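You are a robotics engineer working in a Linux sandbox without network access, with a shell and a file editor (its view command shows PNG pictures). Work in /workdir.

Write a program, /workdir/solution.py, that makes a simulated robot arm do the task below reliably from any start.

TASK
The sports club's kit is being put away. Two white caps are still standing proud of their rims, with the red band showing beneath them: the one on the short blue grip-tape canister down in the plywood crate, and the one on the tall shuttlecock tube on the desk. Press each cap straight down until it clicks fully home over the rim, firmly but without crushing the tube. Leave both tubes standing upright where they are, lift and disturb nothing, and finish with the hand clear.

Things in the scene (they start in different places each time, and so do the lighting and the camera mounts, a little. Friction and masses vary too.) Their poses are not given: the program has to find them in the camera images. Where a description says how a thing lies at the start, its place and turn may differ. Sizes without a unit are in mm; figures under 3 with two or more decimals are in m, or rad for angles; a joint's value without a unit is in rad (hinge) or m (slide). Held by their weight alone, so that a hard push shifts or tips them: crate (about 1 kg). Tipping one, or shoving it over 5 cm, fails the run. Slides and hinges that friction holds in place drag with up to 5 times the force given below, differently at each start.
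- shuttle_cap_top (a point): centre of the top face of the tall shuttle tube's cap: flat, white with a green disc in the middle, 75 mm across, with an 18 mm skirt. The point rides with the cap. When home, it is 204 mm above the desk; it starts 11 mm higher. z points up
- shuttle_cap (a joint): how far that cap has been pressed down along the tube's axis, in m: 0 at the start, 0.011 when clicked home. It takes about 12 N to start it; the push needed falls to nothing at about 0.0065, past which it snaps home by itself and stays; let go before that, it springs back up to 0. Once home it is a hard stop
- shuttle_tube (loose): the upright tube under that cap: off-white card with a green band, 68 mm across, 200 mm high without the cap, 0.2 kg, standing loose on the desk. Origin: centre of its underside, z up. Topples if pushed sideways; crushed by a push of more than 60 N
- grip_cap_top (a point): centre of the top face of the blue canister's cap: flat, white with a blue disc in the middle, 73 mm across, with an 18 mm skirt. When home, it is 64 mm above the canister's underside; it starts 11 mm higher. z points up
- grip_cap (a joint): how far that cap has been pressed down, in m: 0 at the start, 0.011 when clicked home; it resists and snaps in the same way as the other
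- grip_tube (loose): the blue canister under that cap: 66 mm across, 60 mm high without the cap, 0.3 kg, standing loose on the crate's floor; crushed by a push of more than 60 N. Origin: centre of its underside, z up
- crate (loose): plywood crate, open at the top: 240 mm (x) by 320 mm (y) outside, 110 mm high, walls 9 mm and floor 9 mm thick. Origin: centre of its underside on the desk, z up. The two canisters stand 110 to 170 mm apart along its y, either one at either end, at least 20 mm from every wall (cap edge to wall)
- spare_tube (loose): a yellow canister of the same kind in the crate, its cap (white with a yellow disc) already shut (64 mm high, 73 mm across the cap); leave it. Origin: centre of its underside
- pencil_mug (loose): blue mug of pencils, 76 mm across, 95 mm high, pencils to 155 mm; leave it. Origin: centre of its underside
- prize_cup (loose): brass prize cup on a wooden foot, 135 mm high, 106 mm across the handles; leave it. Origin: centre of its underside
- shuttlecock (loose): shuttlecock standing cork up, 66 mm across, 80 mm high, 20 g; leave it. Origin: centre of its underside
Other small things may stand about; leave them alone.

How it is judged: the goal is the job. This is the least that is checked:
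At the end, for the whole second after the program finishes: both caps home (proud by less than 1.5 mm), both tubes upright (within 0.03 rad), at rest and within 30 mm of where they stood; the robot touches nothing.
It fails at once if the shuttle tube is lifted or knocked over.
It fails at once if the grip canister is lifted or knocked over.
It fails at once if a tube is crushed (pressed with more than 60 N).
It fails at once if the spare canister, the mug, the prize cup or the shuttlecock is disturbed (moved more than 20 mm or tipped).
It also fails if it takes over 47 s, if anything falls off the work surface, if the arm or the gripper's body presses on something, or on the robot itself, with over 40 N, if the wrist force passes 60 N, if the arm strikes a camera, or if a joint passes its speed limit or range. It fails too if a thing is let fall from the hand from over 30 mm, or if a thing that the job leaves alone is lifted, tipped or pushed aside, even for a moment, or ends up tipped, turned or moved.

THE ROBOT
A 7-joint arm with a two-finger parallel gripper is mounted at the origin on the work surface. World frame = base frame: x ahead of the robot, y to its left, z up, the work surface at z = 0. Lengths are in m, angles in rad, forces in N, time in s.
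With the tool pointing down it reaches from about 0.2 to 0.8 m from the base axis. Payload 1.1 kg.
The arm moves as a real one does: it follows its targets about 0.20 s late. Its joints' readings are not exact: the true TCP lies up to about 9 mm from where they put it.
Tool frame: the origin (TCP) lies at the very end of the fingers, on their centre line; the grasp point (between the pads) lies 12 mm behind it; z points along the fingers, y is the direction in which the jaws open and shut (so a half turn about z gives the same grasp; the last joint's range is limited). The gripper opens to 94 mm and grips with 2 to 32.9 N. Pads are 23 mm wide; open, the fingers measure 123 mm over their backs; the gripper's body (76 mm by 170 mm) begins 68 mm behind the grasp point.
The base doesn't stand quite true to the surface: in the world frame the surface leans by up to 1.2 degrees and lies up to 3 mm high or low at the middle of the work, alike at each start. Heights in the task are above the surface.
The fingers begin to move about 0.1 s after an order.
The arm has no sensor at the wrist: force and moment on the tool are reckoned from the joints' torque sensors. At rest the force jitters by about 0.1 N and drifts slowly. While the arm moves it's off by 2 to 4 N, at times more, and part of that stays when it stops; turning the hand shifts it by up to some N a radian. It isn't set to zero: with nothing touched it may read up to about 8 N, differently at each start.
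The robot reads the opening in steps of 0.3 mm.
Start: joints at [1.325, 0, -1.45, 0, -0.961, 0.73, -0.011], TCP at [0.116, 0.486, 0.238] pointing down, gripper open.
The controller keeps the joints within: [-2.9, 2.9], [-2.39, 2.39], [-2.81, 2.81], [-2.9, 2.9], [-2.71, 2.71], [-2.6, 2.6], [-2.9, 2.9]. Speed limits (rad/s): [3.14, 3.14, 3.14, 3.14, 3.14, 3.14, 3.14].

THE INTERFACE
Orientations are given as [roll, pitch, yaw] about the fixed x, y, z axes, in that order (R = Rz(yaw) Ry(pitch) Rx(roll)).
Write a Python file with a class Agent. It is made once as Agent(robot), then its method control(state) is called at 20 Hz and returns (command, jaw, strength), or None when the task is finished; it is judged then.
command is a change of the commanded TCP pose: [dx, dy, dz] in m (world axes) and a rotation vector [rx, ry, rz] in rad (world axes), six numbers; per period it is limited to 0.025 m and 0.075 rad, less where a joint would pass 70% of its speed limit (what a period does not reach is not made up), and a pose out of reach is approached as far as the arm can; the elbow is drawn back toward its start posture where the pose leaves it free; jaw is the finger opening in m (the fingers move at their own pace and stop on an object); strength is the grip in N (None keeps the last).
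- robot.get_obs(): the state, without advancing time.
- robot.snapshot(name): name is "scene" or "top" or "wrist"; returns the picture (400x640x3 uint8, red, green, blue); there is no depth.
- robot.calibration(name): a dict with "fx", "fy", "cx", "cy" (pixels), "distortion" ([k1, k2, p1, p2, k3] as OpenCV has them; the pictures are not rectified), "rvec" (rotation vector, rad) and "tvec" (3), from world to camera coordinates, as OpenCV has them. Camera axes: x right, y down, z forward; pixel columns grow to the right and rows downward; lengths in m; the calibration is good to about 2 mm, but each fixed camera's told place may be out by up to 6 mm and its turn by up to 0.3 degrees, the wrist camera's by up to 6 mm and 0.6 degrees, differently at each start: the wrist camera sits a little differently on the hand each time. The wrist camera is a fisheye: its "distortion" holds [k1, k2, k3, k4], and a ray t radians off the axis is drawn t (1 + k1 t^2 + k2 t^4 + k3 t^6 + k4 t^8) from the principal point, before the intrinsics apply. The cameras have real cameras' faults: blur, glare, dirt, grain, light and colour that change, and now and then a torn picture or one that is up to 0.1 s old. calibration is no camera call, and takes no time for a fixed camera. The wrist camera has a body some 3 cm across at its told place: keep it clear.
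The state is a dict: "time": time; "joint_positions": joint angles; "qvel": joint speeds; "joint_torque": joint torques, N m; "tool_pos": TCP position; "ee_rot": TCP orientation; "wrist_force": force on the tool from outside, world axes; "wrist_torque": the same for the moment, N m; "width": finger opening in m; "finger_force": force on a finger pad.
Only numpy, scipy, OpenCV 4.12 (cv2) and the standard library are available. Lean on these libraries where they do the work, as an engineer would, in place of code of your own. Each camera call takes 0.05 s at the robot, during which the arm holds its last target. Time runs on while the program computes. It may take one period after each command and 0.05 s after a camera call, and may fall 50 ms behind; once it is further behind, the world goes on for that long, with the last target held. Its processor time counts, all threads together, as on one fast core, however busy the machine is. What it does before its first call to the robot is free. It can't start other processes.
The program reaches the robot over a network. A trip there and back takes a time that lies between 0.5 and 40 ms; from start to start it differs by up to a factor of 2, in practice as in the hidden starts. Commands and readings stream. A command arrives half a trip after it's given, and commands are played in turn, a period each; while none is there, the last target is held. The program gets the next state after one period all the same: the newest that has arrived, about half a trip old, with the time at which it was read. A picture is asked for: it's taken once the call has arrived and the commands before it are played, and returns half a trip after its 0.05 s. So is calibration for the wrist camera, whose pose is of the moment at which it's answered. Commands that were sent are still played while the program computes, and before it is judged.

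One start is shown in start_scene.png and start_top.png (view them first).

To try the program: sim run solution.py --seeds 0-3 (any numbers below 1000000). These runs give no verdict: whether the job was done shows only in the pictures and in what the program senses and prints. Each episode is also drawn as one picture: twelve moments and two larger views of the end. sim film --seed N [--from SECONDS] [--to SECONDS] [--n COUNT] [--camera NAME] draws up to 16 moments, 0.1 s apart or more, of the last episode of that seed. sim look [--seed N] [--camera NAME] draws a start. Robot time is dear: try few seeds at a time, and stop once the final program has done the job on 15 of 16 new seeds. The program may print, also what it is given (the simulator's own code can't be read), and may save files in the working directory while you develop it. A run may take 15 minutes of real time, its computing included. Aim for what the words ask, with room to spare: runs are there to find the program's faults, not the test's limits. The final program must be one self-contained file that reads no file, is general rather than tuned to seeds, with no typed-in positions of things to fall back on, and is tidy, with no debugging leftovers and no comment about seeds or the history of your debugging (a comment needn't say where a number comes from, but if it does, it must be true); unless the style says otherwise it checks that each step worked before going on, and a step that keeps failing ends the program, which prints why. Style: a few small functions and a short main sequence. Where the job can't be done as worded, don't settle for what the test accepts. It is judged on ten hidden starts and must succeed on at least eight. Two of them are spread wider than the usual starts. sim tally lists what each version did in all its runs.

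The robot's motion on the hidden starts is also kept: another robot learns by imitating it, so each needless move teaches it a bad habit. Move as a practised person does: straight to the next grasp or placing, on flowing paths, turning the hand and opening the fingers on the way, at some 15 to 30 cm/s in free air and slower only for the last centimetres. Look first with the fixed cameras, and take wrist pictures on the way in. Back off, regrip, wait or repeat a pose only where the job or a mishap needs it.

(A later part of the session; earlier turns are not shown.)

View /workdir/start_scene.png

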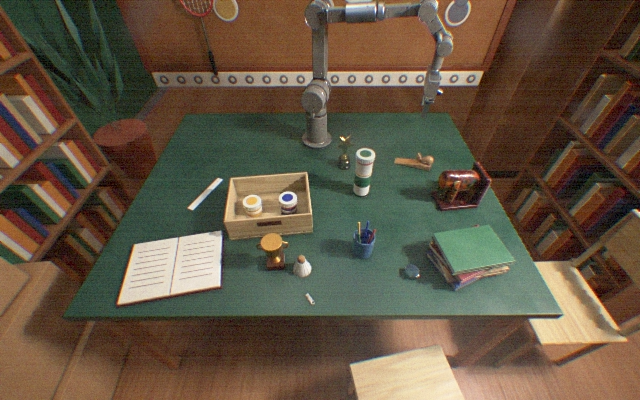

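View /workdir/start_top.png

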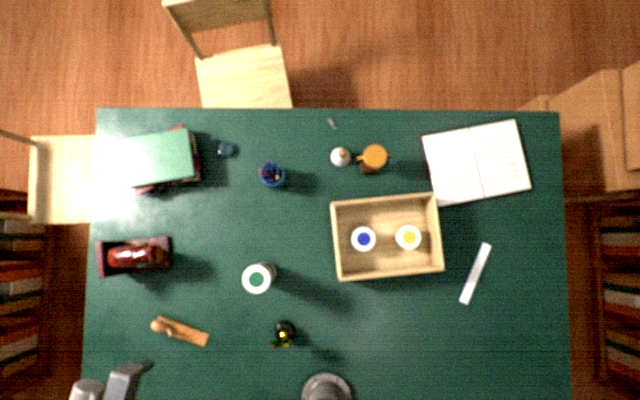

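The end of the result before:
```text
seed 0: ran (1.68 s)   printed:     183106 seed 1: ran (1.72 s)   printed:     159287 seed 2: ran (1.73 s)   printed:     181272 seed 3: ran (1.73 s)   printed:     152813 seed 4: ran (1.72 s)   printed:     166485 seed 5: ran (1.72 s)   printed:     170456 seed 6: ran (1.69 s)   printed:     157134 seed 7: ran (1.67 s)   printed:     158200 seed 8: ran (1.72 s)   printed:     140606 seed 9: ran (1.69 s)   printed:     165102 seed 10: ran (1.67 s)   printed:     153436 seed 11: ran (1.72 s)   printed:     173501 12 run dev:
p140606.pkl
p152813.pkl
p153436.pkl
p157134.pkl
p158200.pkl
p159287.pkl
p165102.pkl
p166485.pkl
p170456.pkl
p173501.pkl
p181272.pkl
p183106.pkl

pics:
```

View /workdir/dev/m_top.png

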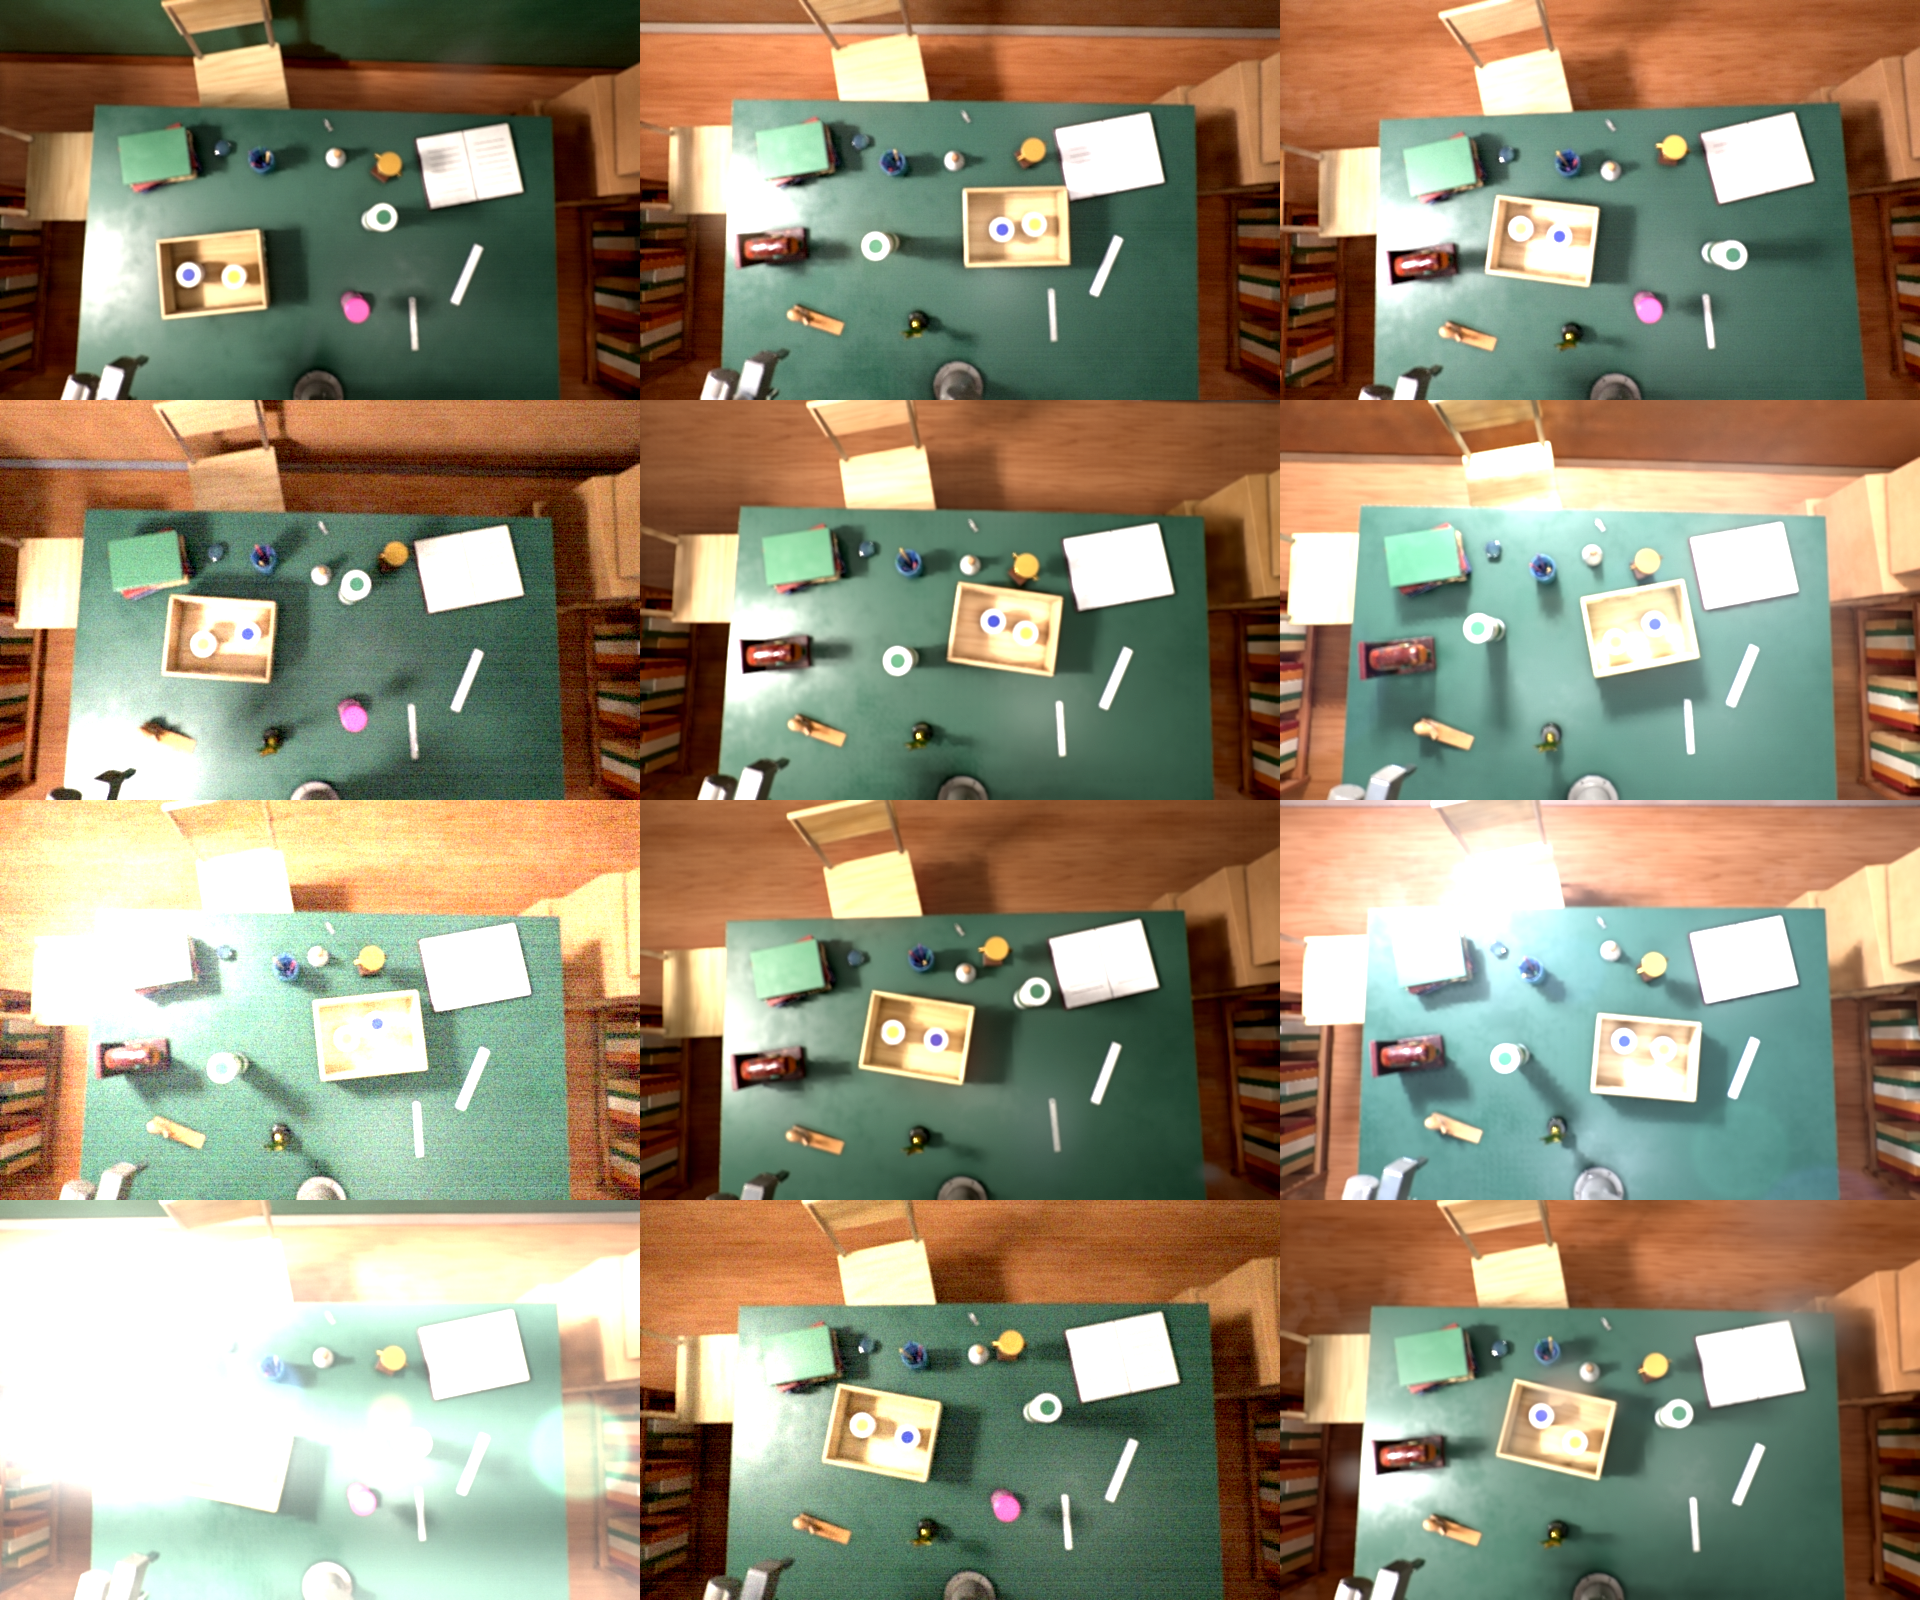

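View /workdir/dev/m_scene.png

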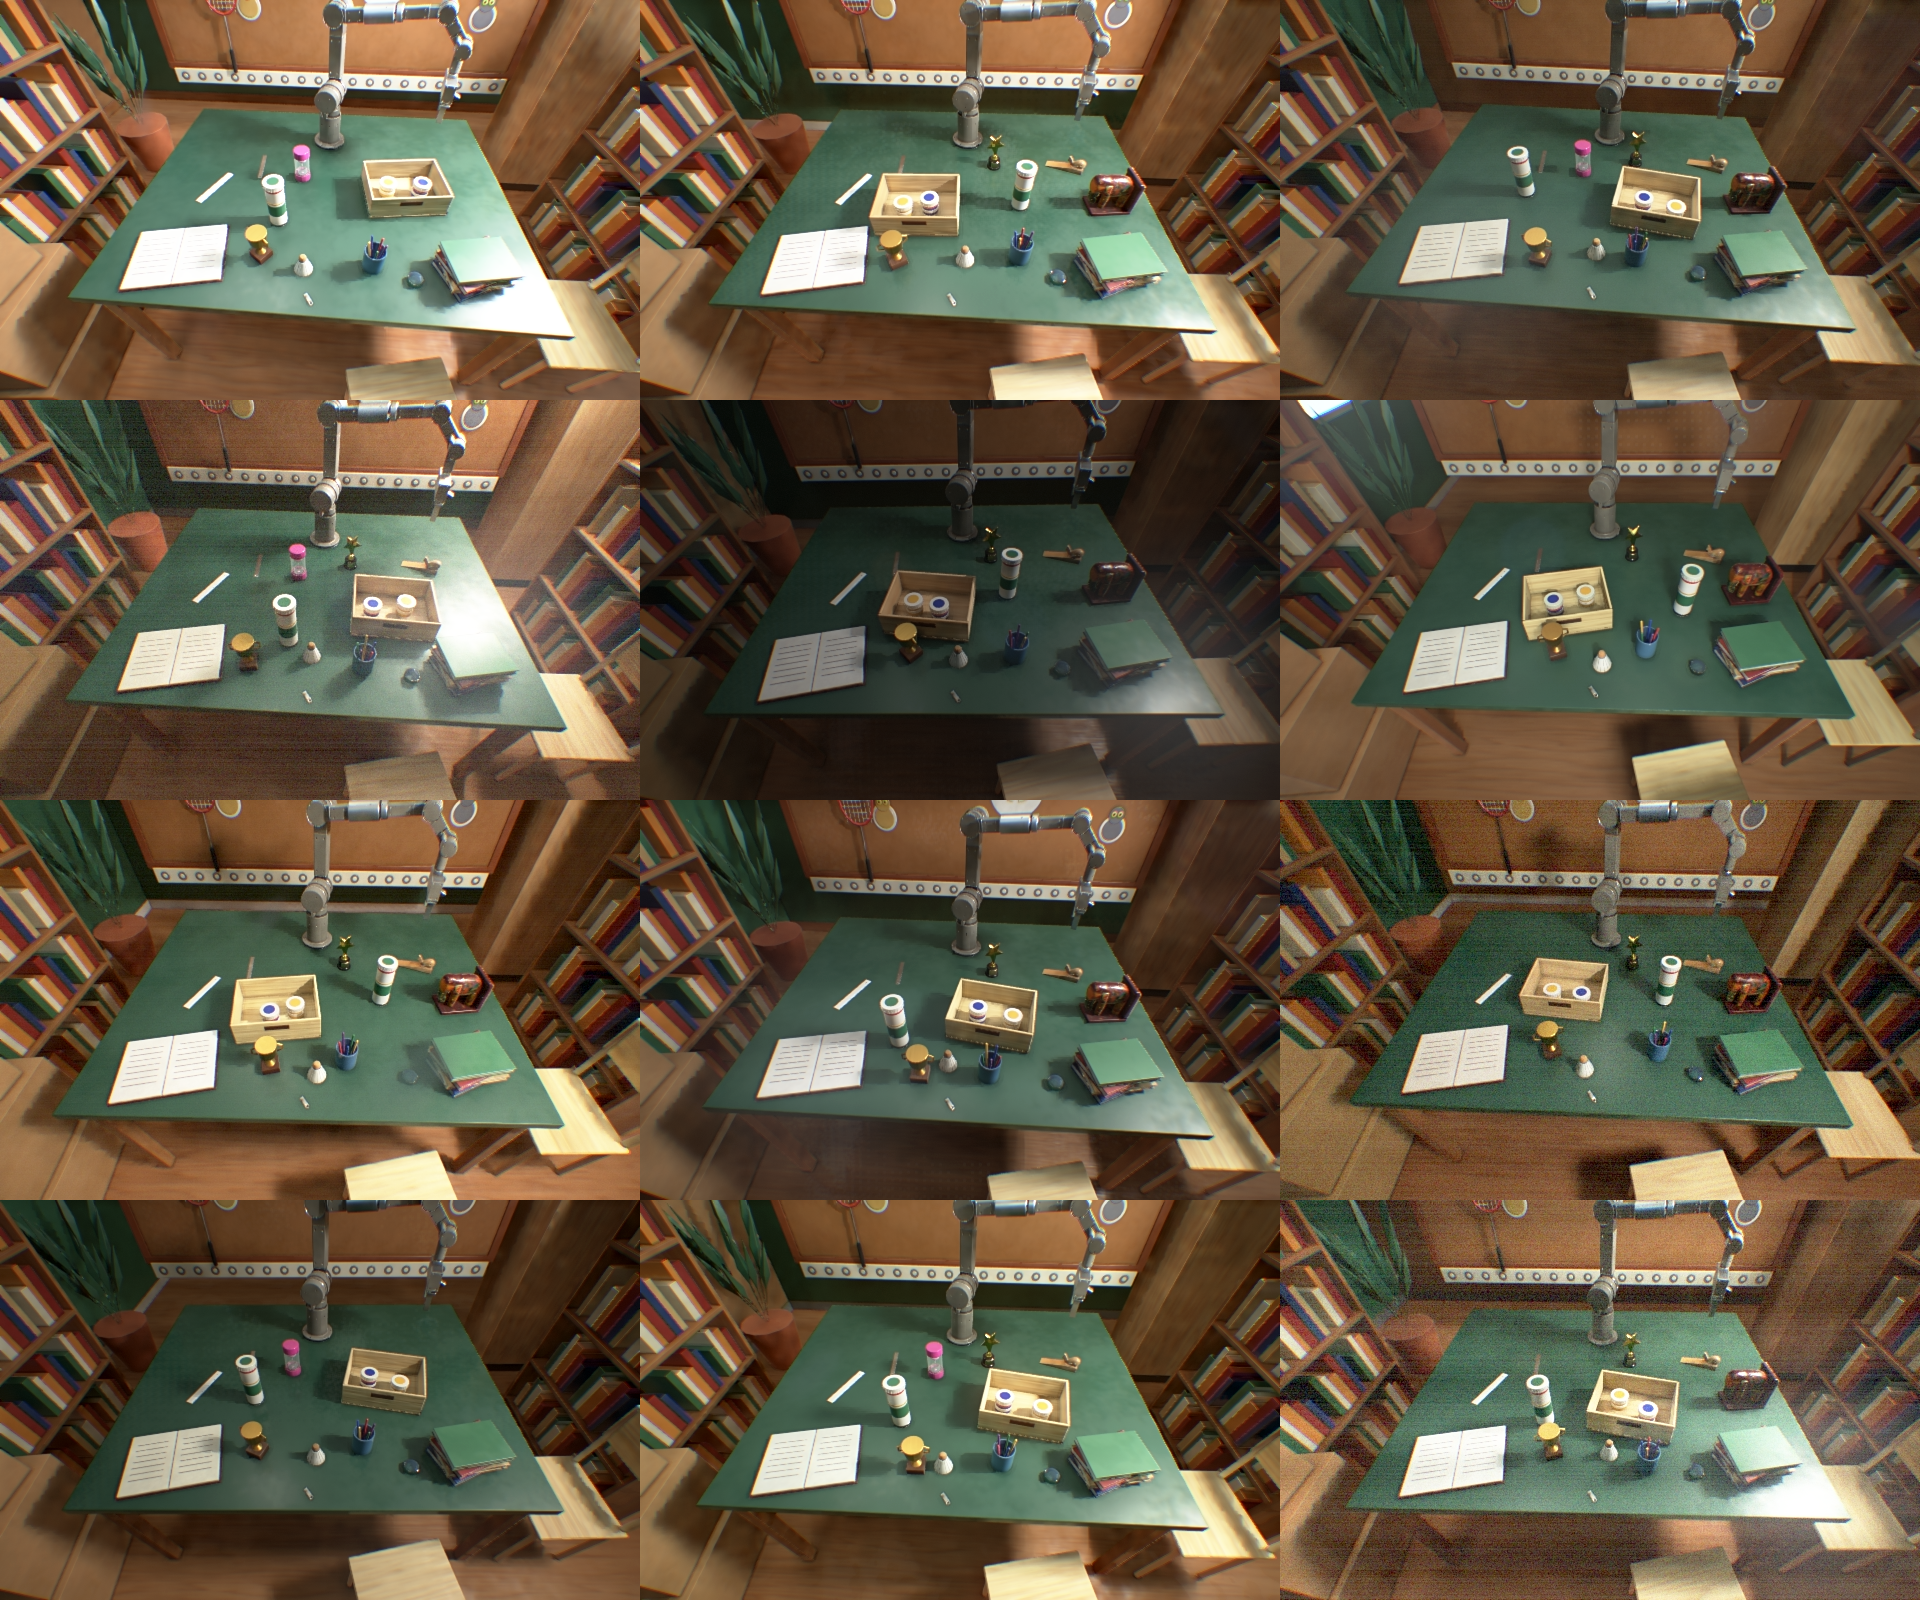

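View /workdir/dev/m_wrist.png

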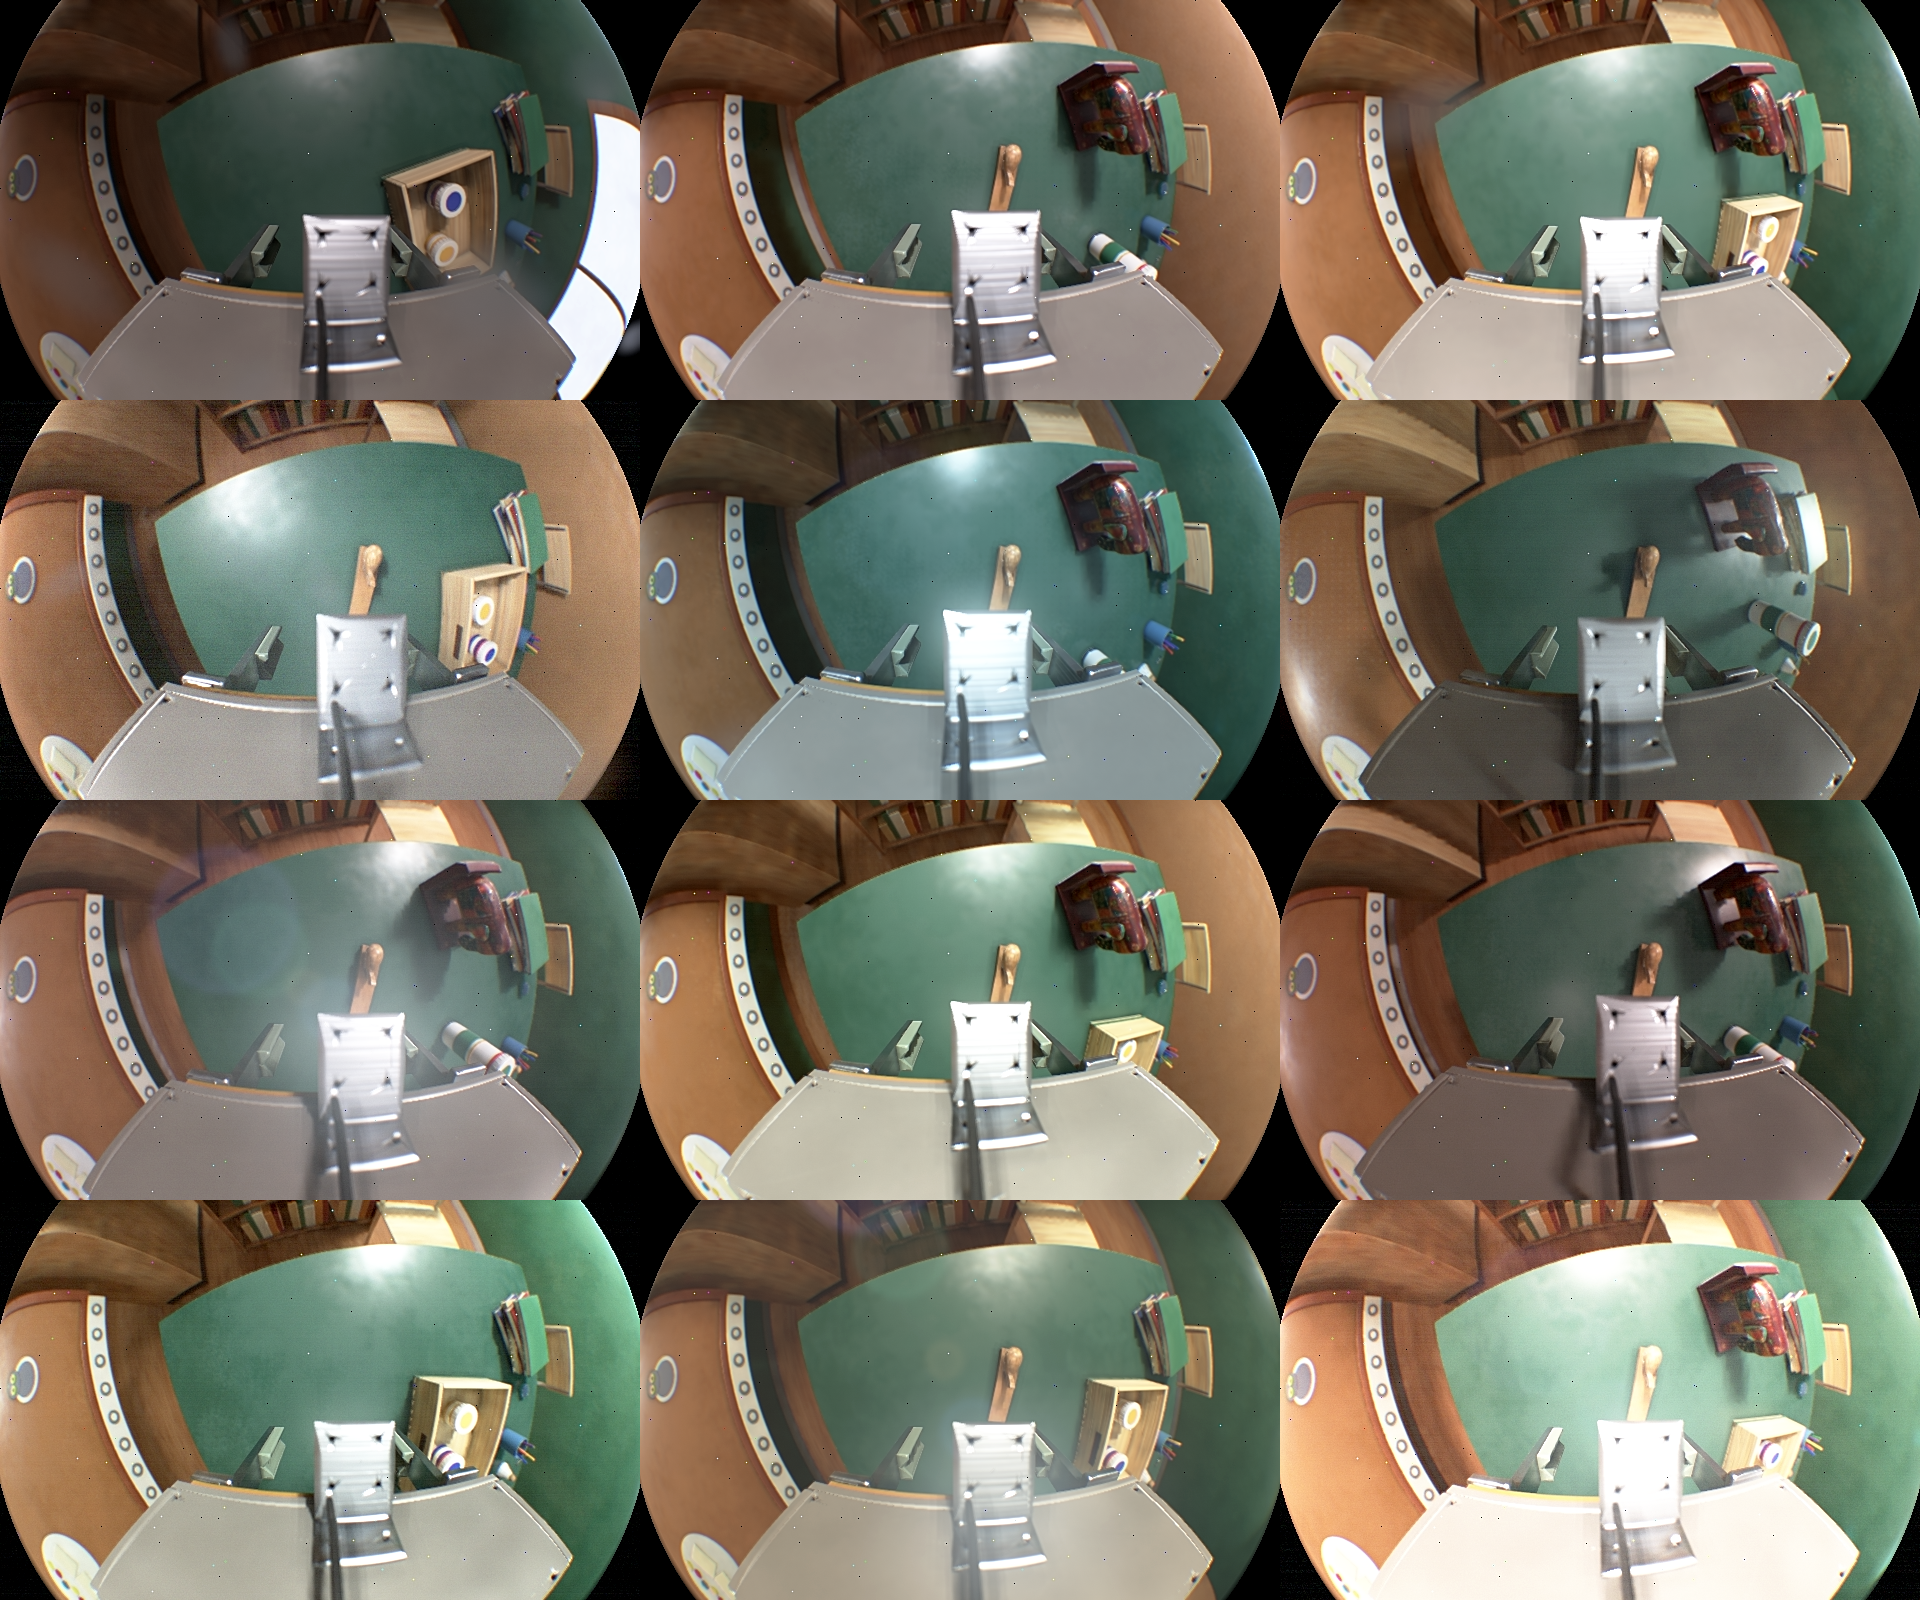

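```bash
cd /workdir; cat > geo.py <<'E'
import pickle,glob,cv2,numpy as np
from scipy.spatial.transform import Rotation as R
np.set_printoptions(precision=4,suppress=True)
D=[pickle.load(open(f,'rb')) for f in sorted(glob.glob('dev/p*.pkl'))]
for d in D[:3]:
  for c in ('top','scene','wrist'):
    k=d[c+'_cal']; Rc=R.from_rotvec(k['rvec']); p=-Rc.inv().apply(k['tvec']); print(c,p)
  Rt=R.from_euler('xyz',d['st']['ee_rot'])
  print(Rt.inv().apply(p-d['st']['tool_pos'])); print((Rt.inv()*Rc.inv()).as_matrix())
def proj(k,P):
    K=np.array([[k['fx'],0,k['cx']],[0,k['fy'],k['cy']],[0,0,1]])
    f=cv2.fisheye.projectPoints if len(k['distortion'])==4 else cv2.projectPoints
    return f(P.reshape(1,-1,3),k['rvec'],k['tvec'],K,k['distortion'])[0].reshape(P.shape[:-1]+(2,)).astype(np.float32)
for h in (0,.02,.05,.1,.15,.2,.3): print(h,proj(d['wrist_cal'],(d['st']['tool_pos']-[0,0,h])[None]))
rows=[]
for d in D[:6]:
  r=[]
  for z in (.215,.084):
    X,Y=np.meshgrid(np.arange(.15,.85,.003),np.arange(-.6,.6,.003)[::-1][::-1],indexing='ij')
    P=np.stack([X,Y,X*0+z],-1)
    for c in ('top','scene'):
        r.append(cv2.remap(d[c][0],proj(d[c+'_cal'],P),None,cv2.INTER_LINEAR)[:,:,::-1])
  rows.append(np.hstack(r))
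cv2.imwrite('dev/rect.png',np.vstack(rows))
for d in D: print([round(float(np.abs(d[c][0].astype(int)-d[c][1]).mean()),1) for c in ('top','scene','wrist')])
cv2.imwrite('dev/w.png',cv2.resize(D[0]['wrist'][0][:,:,::-1],None,fx=2.5,fy=2.5))
E
python3 geo.py
```

View /workdir/dev/rect.png

View /workdir/dev/w.png

```text
top [0.496  0.0237 1.3079]
scene [1.3184 0.0589 0.9099]
wrist [0.1214 0.5591 0.3903]
[-0.0721  0.012  -0.1528]
[[-0.0009  0.9641  0.2654]
 [-1.     -0.0008 -0.0008]
 [-0.0006 -0.2654  0.9641]]
top [ 0.5227 -0.0019  1.3079]
scene [1.3085 0.0459 0.911 ]
wrist [0.1214 0.5591 0.3903]
[-0.0721  0.012  -0.1528]
[[-0.0009  0.9641  0.2654]
 [-1.     -0.0008 -0.0008]
 [-0.0005 -0.2654  0.9641]]
top [0.4925 0.0026 1.2942]
scene [1.33   0.0332 0.8935]
wrist [0.1214 0.5591 0.3903]
[-0.0721  0.012  -0.1528]
[[-0.0009  0.9641  0.2654]
 [-1.     -0.0007 -0.0008]
 [-0.0006 -0.2654  0.9641]]
0 [[332.3198 233.6578]]
0.02 [[331.0473 225.4401]]
0.05 [[329.5401 215.7806]]
0.1 [[327.7366 204.3236]]
0.15 [[326.4798 196.403 ]]
0.2 [[325.5565 190.6172]]
0.3 [[324.2942 182.75  ]]
[24.4, 0.4, 1.1]
[4.1, 3.1, 0.6]
[2.0, 1.4, 0.4]
[11.4, 4.9, 10.5]
[2.6, 0.9, 2.1]
[23.5, 3.3, 2.3]
[26.0, 1.9, 2.8]
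[9.3, 5.7, 0.7]
[17.2, 8.6, 1.5]
[26.7, 0.5, 3.0]
[17.5, 2.6, 0.5]
[1.5, 15.2, 2.7]
```

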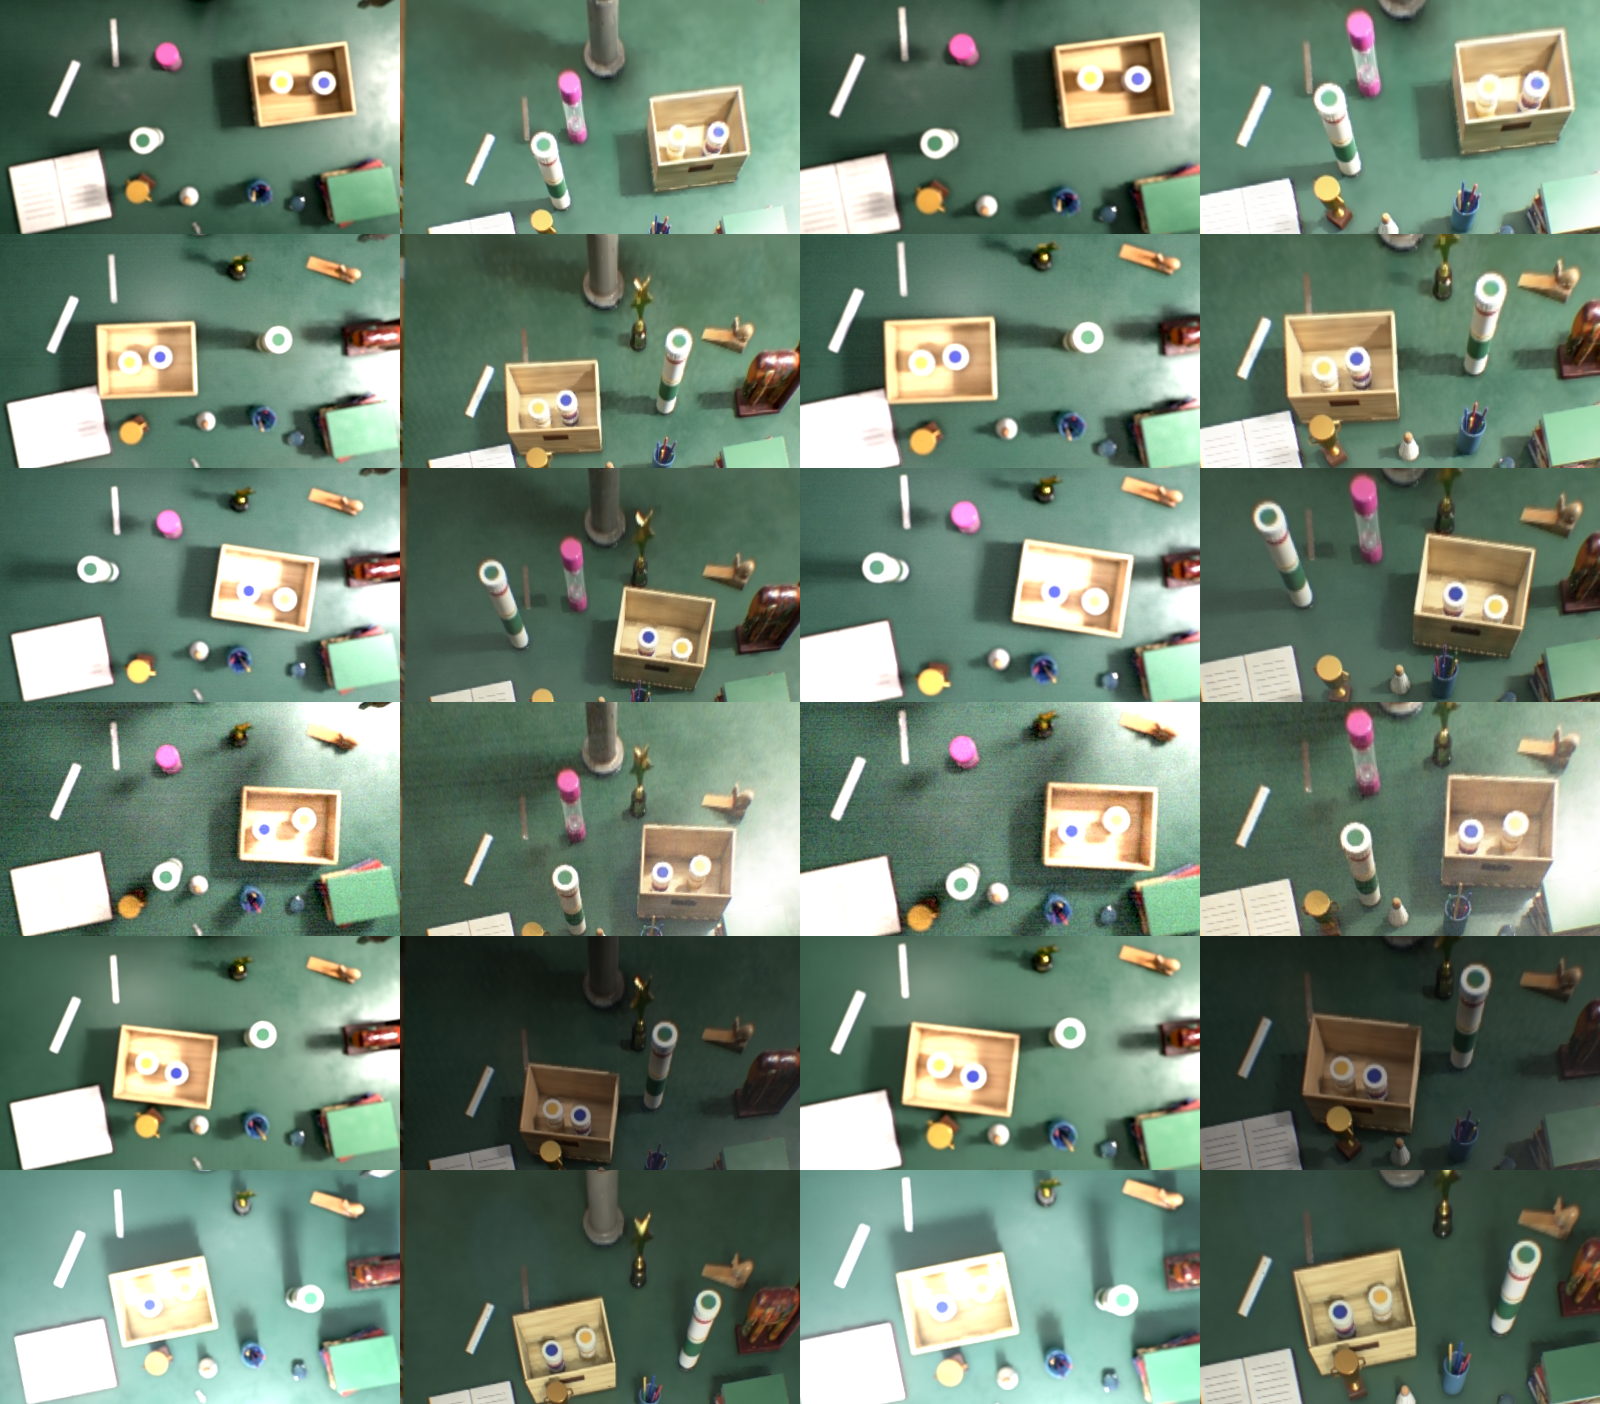

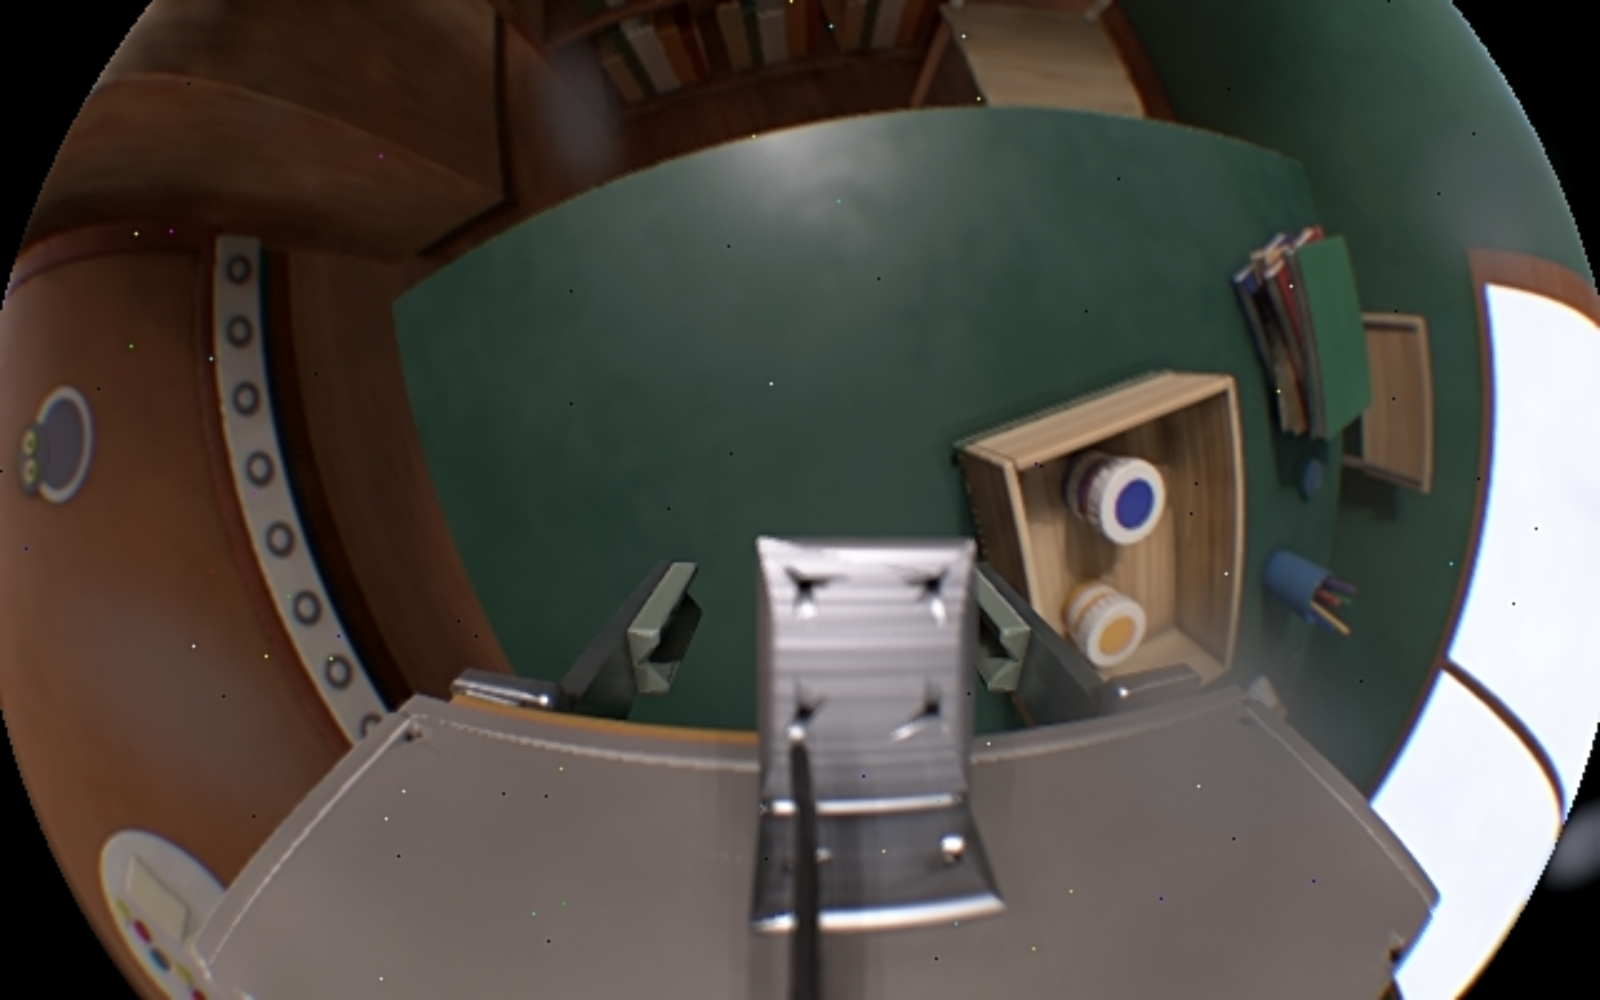

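```bash
cd /workdir; cat > det.py <<'E'
import pickle,glob,cv2,numpy as np,time
np.set_printoptions(precision=3,suppress=True,linewidth=200)
D=[pickle.load(open(f,'rb')) for f in sorted(glob.glob('dev/p*.pkl'))]
def proj(k,P):
    K=np.array([[k['fx'],0,k['cx']],[0,k['fy'],k['cy']],[0,0,1]])
    f=cv2.fisheye.projectPoints if len(k['distortion'])==4 else cv2.projectPoints
    return f(P.reshape(1,-1,3),k['rvec'],k['tvec'],K,k['distortion'])[0].reshape(P.shape[:-1]+(2,)).astype(np.float32)
def score(im,step,rd,blue):
    n=int(.034/step); r=np.hypot(*np.mgrid[-n:n+1,-n:n+1])*step
    m=(r<.033).astype(np.float32); m/=m.sum()
    t=np.clip((r-rd)/.008,-.5,.5); t-=(t*m).sum(); t/=np.sqrt((t*t*m).sum())
    im=im.astype(np.float32)
    c=cv2.filter2D(im,-1,(t*m).astype(np.float32)); red=im[...,0]
    v=cv2.filter2D(red*red,-1,m)-cv2.filter2D(red,-1,m)**2
    return c[...,0]/np.sqrt(np.maximum(v,0)+9),c
tiles=[]
for d in D:
  row=[]
  for z,blue in ((.215,0),(.084,1)):
    X,Y=np.meshgrid(np.arange(.15,.85,.003),np.arange(-.6,.6,.003),indexing='ij')
    P=np.stack([X,Y,X*0+z],-1)
    for c in ('top','scene'):
      t0=time.time();uv=proj(d[c+'_cal'],P);t1=time.time()
      for f in (0,1):
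        im=cv2.remap(d[c][f],uv,None,cv2.INTER_LINEAR)
        s,col=score(im,.003,.020,blue)
        h=(col[...,1]-col[...,2])/np.maximum(col[...,0],1)
        s=s*((h>.2) if blue else (h<.1))
        i=np.unravel_index(s.argmax(),s.shape); s2=s*(np.hypot(X-X[i],Y-Y[i])>.04)
        if f==0 or s[i]<.8: print(blue,c,f,P[i][:2],round(s[i],2),round(s2.max(),2),col[i],round(h[i],2), [round(score(im,.003,rd,0)[0][i],2) for rd in (.018,.02,.022,.024)])
        row.append(cv2.resize(cv2.getRectSubPix(im,(40,40),(float(i[1]),float(i[0]))),None,fx=3,fy=3)[:,:,::-1])
  tiles.append(np.hstack(row))
print(t1-t0)
cv2.imwrite('dev/t.png',np.vstack(tiles))
E
python3 det.py
```

View /workdir/dev/t.png

```text
0 top 0 [ 0.57  -0.174] 0.99 0.77 [70.569 47.573 63.107] -0.22 [np.float32(0.97), np.float32(0.99), np.float32(0.96), np.float32(0.88)]
0 scene 0 [ 0.582 -0.171] 0.99 0.74 [51.609 24.777 39.836] -0.29 [np.float32(0.97), np.float32(0.99), np.float32(0.96), np.float32(0.88)]
1 top 0 [0.384 0.411] 0.96 0.63 [52.191 52.444  8.396] 0.84 [np.float32(0.98), np.float32(0.96), np.float32(0.88), np.float32(0.78)]
1 scene 0 [0.399 0.411] 0.96 0.59 [44.143 38.471  6.194] 0.73 [np.float32(0.99), np.float32(0.96), np.float32(0.88), np.float32(0.78)]
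0 top 0 [0.465 0.234] 0.96 0.82 [46.191 20.668 39.545] -0.41 [np.float32(0.99), np.float32(0.96), np.float32(0.88), np.float32(0.77)]
0 scene 0 [0.468 0.237] 0.98 0.76 [53.619 29.386 42.452] -0.24 [np.float32(0.97), np.float32(0.98), np.float32(0.94), np.float32(0.86)]
1 top 0 [ 0.516 -0.135] 0.96 0.71 [56.984 56.227  6.438] 0.87 [np.float32(0.99), np.float32(0.96), np.float32(0.88), np.float32(0.77)]
1 scene 0 [ 0.522 -0.132] 0.99 0.62 [65.56  61.84  21.057] 0.62 [np.float32(0.97), np.float32(0.99), np.float32(0.96), np.float32(0.88)]
0 top 0 [ 0.453 -0.33 ] 0.98 0.82 [61.108 36.279 49.35 ] -0.21 [np.float32(0.99), np.float32(0.98), np.float32(0.91), np.float32(0.81)]
0 scene 0 [ 0.462 -0.327] 0.97 0.63 [63.562 49.562 50.556] -0.02 [np.float32(0.93), np.float32(0.97), np.float32(0.98), np.float32(0.94)]
1 top 0 [0.519 0.162] 0.92 0.62 [51.494 48.265  0.39 ] 0.93 [np.float32(0.98), np.float32(0.92), np.float32(0.82), np.float32(0.71)]
1 scene 0 [0.525 0.165] 0.98 0.68 [74.544 70.419 33.96 ] 0.49 [np.float32(0.94), np.float32(0.98), np.float32(0.97), np.float32(0.91)]
0 top 0 [ 0.675 -0.105] 0.96 0.71 [56.042 29.11  45.31 ] -0.29 [np.float32(0.98), np.float32(0.96), np.float32(0.89), np.float32(0.78)]
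0 scene 0 [ 0.675 -0.108] 0.97 0.72 [61.059 42.476 53.525] -0.18 [np.float32(0.91), np.float32(0.97), np.float32(0.98), np.float32(0.94)]
1 top 0 [0.537 0.213] 0.91 0.7 [47.077 42.908  0.112] 0.91 [np.float32(0.97), np.float32(0.91), np.float32(0.81), np.float32(0.7)]
1 scene 0 [0.537 0.213] 0.99 0.64 [52.652 49.256 16.827] 0.62 [np.float32(0.97), np.float32(0.99), np.float32(0.96), np.float32(0.88)]
0 top 0 [0.444 0.186] 0.96 0.73 [52.725 24.584 44.022] -0.37 [np.float32(0.99), np.float32(0.96), np.float32(0.88), np.float32(0.77)]
0 scene 0 [0.444 0.192] 0.95 0.69 [47.743 38.801 41.937] -0.07 [np.float32(0.89), np.float32(0.95), np.float32(0.97), np.float32(0.94)]
1 top 0 [ 0.57  -0.084] 0.95 0.7 [64.937 61.893 11.418] 0.78 [np.float32(0.99), np.float32(0.95), np.float32(0.87), np.float32(0.77)]
1 scene 0 [ 0.567 -0.078] 0.97 0.58 [48.191 44.489 24.433] 0.42 [np.float32(0.91), np.float32(0.97), np.float32(0.98), np.float32(0.94)]
0 top 0 [0.534 0.33 ] 0.94 0.67 [36.073  0.224 14.454] -0.39 [np.float32(0.99), np.float32(0.94), np.float32(0.85), np.float32(0.74)]
0 scene 0 [0.543 0.324] 0.95 0.51 [57.008 43.125 42.802] 0.01 [np.float32(0.89), np.float32(0.95), np.float32(0.98), np.float32(0.95)]
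1 top 0 [ 0.561 -0.174] 0.89 0.62 [36.817 29.402 -0.   ] 0.8 [np.float32(0.96), np.float32(0.89), np.float32(0.79), np.float32(0.68)]
1 scene 0 [ 0.573 -0.183] 0.96 0.67 [63.    59.817 25.822] 0.54 [np.float32(0.91), np.float32(0.96), np.float32(0.97), np.float32(0.92)]
0 top 0 [0.438 0.285] 0.78 0.7 [11.626 -0.     1.798] -0.15 [np.float32(0.87), np.float32(0.78), np.float32(0.67), np.float32(0.58)]
0 scene 0 [0.429 0.285] 0.98 0.67 [62.72  42.337 49.673] -0.12 [np.float32(0.94), np.float32(0.98), np.float32(0.98), np.float32(0.93)]
1 top 0 [ 0.576 -0.159] 0.85 0.57 [28.635 22.296 -0.   ] 0.78 [np.float32(0.94), np.float32(0.85), np.float32(0.74), np.float32(0.64)]
1 scene 0 [ 0.57  -0.162] 0.98 0.86 [67.976 63.1   27.8  ] 0.52 [np.float32(0.93), np.float32(0.98), np.float32(0.98), np.float32(0.93)]
0 top 0 [ 0.648 -0.222] 0.99 0.64 [69.184 49.136 64.752] -0.23 [np.float32(0.97), np.float32(0.99), np.float32(0.95), np.float32(0.86)]
0 scene 0 [ 0.645 -0.228] 0.96 0.64 [65.209 48.761 54.274] -0.08 [np.float32(0.89), np.float32(0.96), np.float32(0.98), np.float32(0.95)]
1 top 0 [0.522 0.072] 0.97 0.6 [54.573 63.816 19.273] 0.82 [np.float32(0.99), np.float32(0.97), np.float32(0.89), np.float32(0.78)]
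1 scene 0 [0.516 0.069] 0.98 0.64 [74.276 69.992 34.242] 0.48 [np.float32(0.93), np.float32(0.98), np.float32(0.98), np.float32(0.93)]
0 top 0 [0.447 0.264] 0.91 0.8 [35.111  0.331  8.081] -0.22 [np.float32(0.97), np.float32(0.91), np.float32(0.81), np.float32(0.7)]
0 scene 0 [0.444 0.261] 0.97 0.77 [67.983 50.245 53.907] -0.05 [np.float32(0.92), np.float32(0.97), np.float32(0.98), np.float32(0.94)]
1 top 0 [ 0.492 -0.081] 0.89 0.58 [41.787 32.927 -0.   ] 0.79 [np.float32(0.97), np.float32(0.89), np.float32(0.78), np.float32(0.67)]
1 scene 0 [ 0.495 -0.087] 0.98 0.7 [71.459 66.271 35.606] 0.43 [np.float32(0.93), np.float32(0.98), np.float32(0.99), np.float32(0.94)]
0 top 0 [0.666 0.054] 0.65 0.63 [4.901 6.793 7.208] -0.08 [np.float32(0.6), np.float32(0.65), np.float32(0.68), np.float32(0.7)]
0 scene 0 [ 0.48  -0.258] 0.96 0.64 [58.74  45.228 43.317] 0.03 [np.float32(0.9), np.float32(0.96), np.float32(0.98), np.float32(0.95)]
1 top 0 [0.717 0.189] 0.64 0.58 [17.066 10.519  2.576] 0.47 [np.float32(0.59), np.float32(0.64), np.float32(0.68), np.float32(0.68)]
1 top 1 [0.441 0.024] 0.54 0.5 [3.608 4.694 3.71 ] 0.27 [np.float32(0.5), np.float32(0.54), np.float32(0.57), np.float32(0.57)]
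1 scene 0 [0.396 0.222] 0.96 0.67 [69.112 65.38  30.905] 0.5 [np.float32(0.92), np.float32(0.96), np.float32(0.96), np.float32(0.92)]
0 top 0 [ 0.585 -0.21 ] 0.99 0.68 [71.605 46.216 64.592] -0.26 [np.float32(0.97), np.float32(0.99), np.float32(0.95), np.float32(0.86)]
0 scene 0 [ 0.582 -0.207] 0.97 0.68 [64.812 45.952 55.473] -0.15 [np.float32(0.92), np.float32(0.97), np.float32(0.98), np.float32(0.93)]
1 top 0 [0.507 0.192] 0.95 0.57 [60.992 56.921  8.002] 0.8 [np.float32(0.99), np.float32(0.95), np.float32(0.87), np.float32(0.77)]
1 scene 0 [0.501 0.195] 0.99 0.68 [64.424 65.338 26.504] 0.6 [np.float32(0.96), np.float32(0.99), np.float32(0.96), np.float32(0.89)]
0 top 0 [ 0.582 -0.216] 0.98 0.69 [57.297 31.998 46.679] -0.26 [np.float32(0.98), np.float32(0.98), np.float32(0.93), np.float32(0.83)]
0 scene 0 [ 0.579 -0.219] 0.97 0.68 [62.894 44.957 52.69 ] -0.12 [np.float32(0.91), np.float32(0.97), np.float32(0.99), np.float32(0.94)]
1 top 0 [0.579 0.186] 0.94 0.72 [45.23  44.533  1.685] 0.95 [np.float32(0.98), np.float32(0.94), np.float32(0.85), np.float32(0.74)]
1 scene 0 [0.573 0.186] 0.98 0.59 [60.094 54.492 15.935] 0.64 [np.float32(0.96), np.float32(0.98), np.float32(0.95), np.float32(0.88)]
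0.046724557876586914
```

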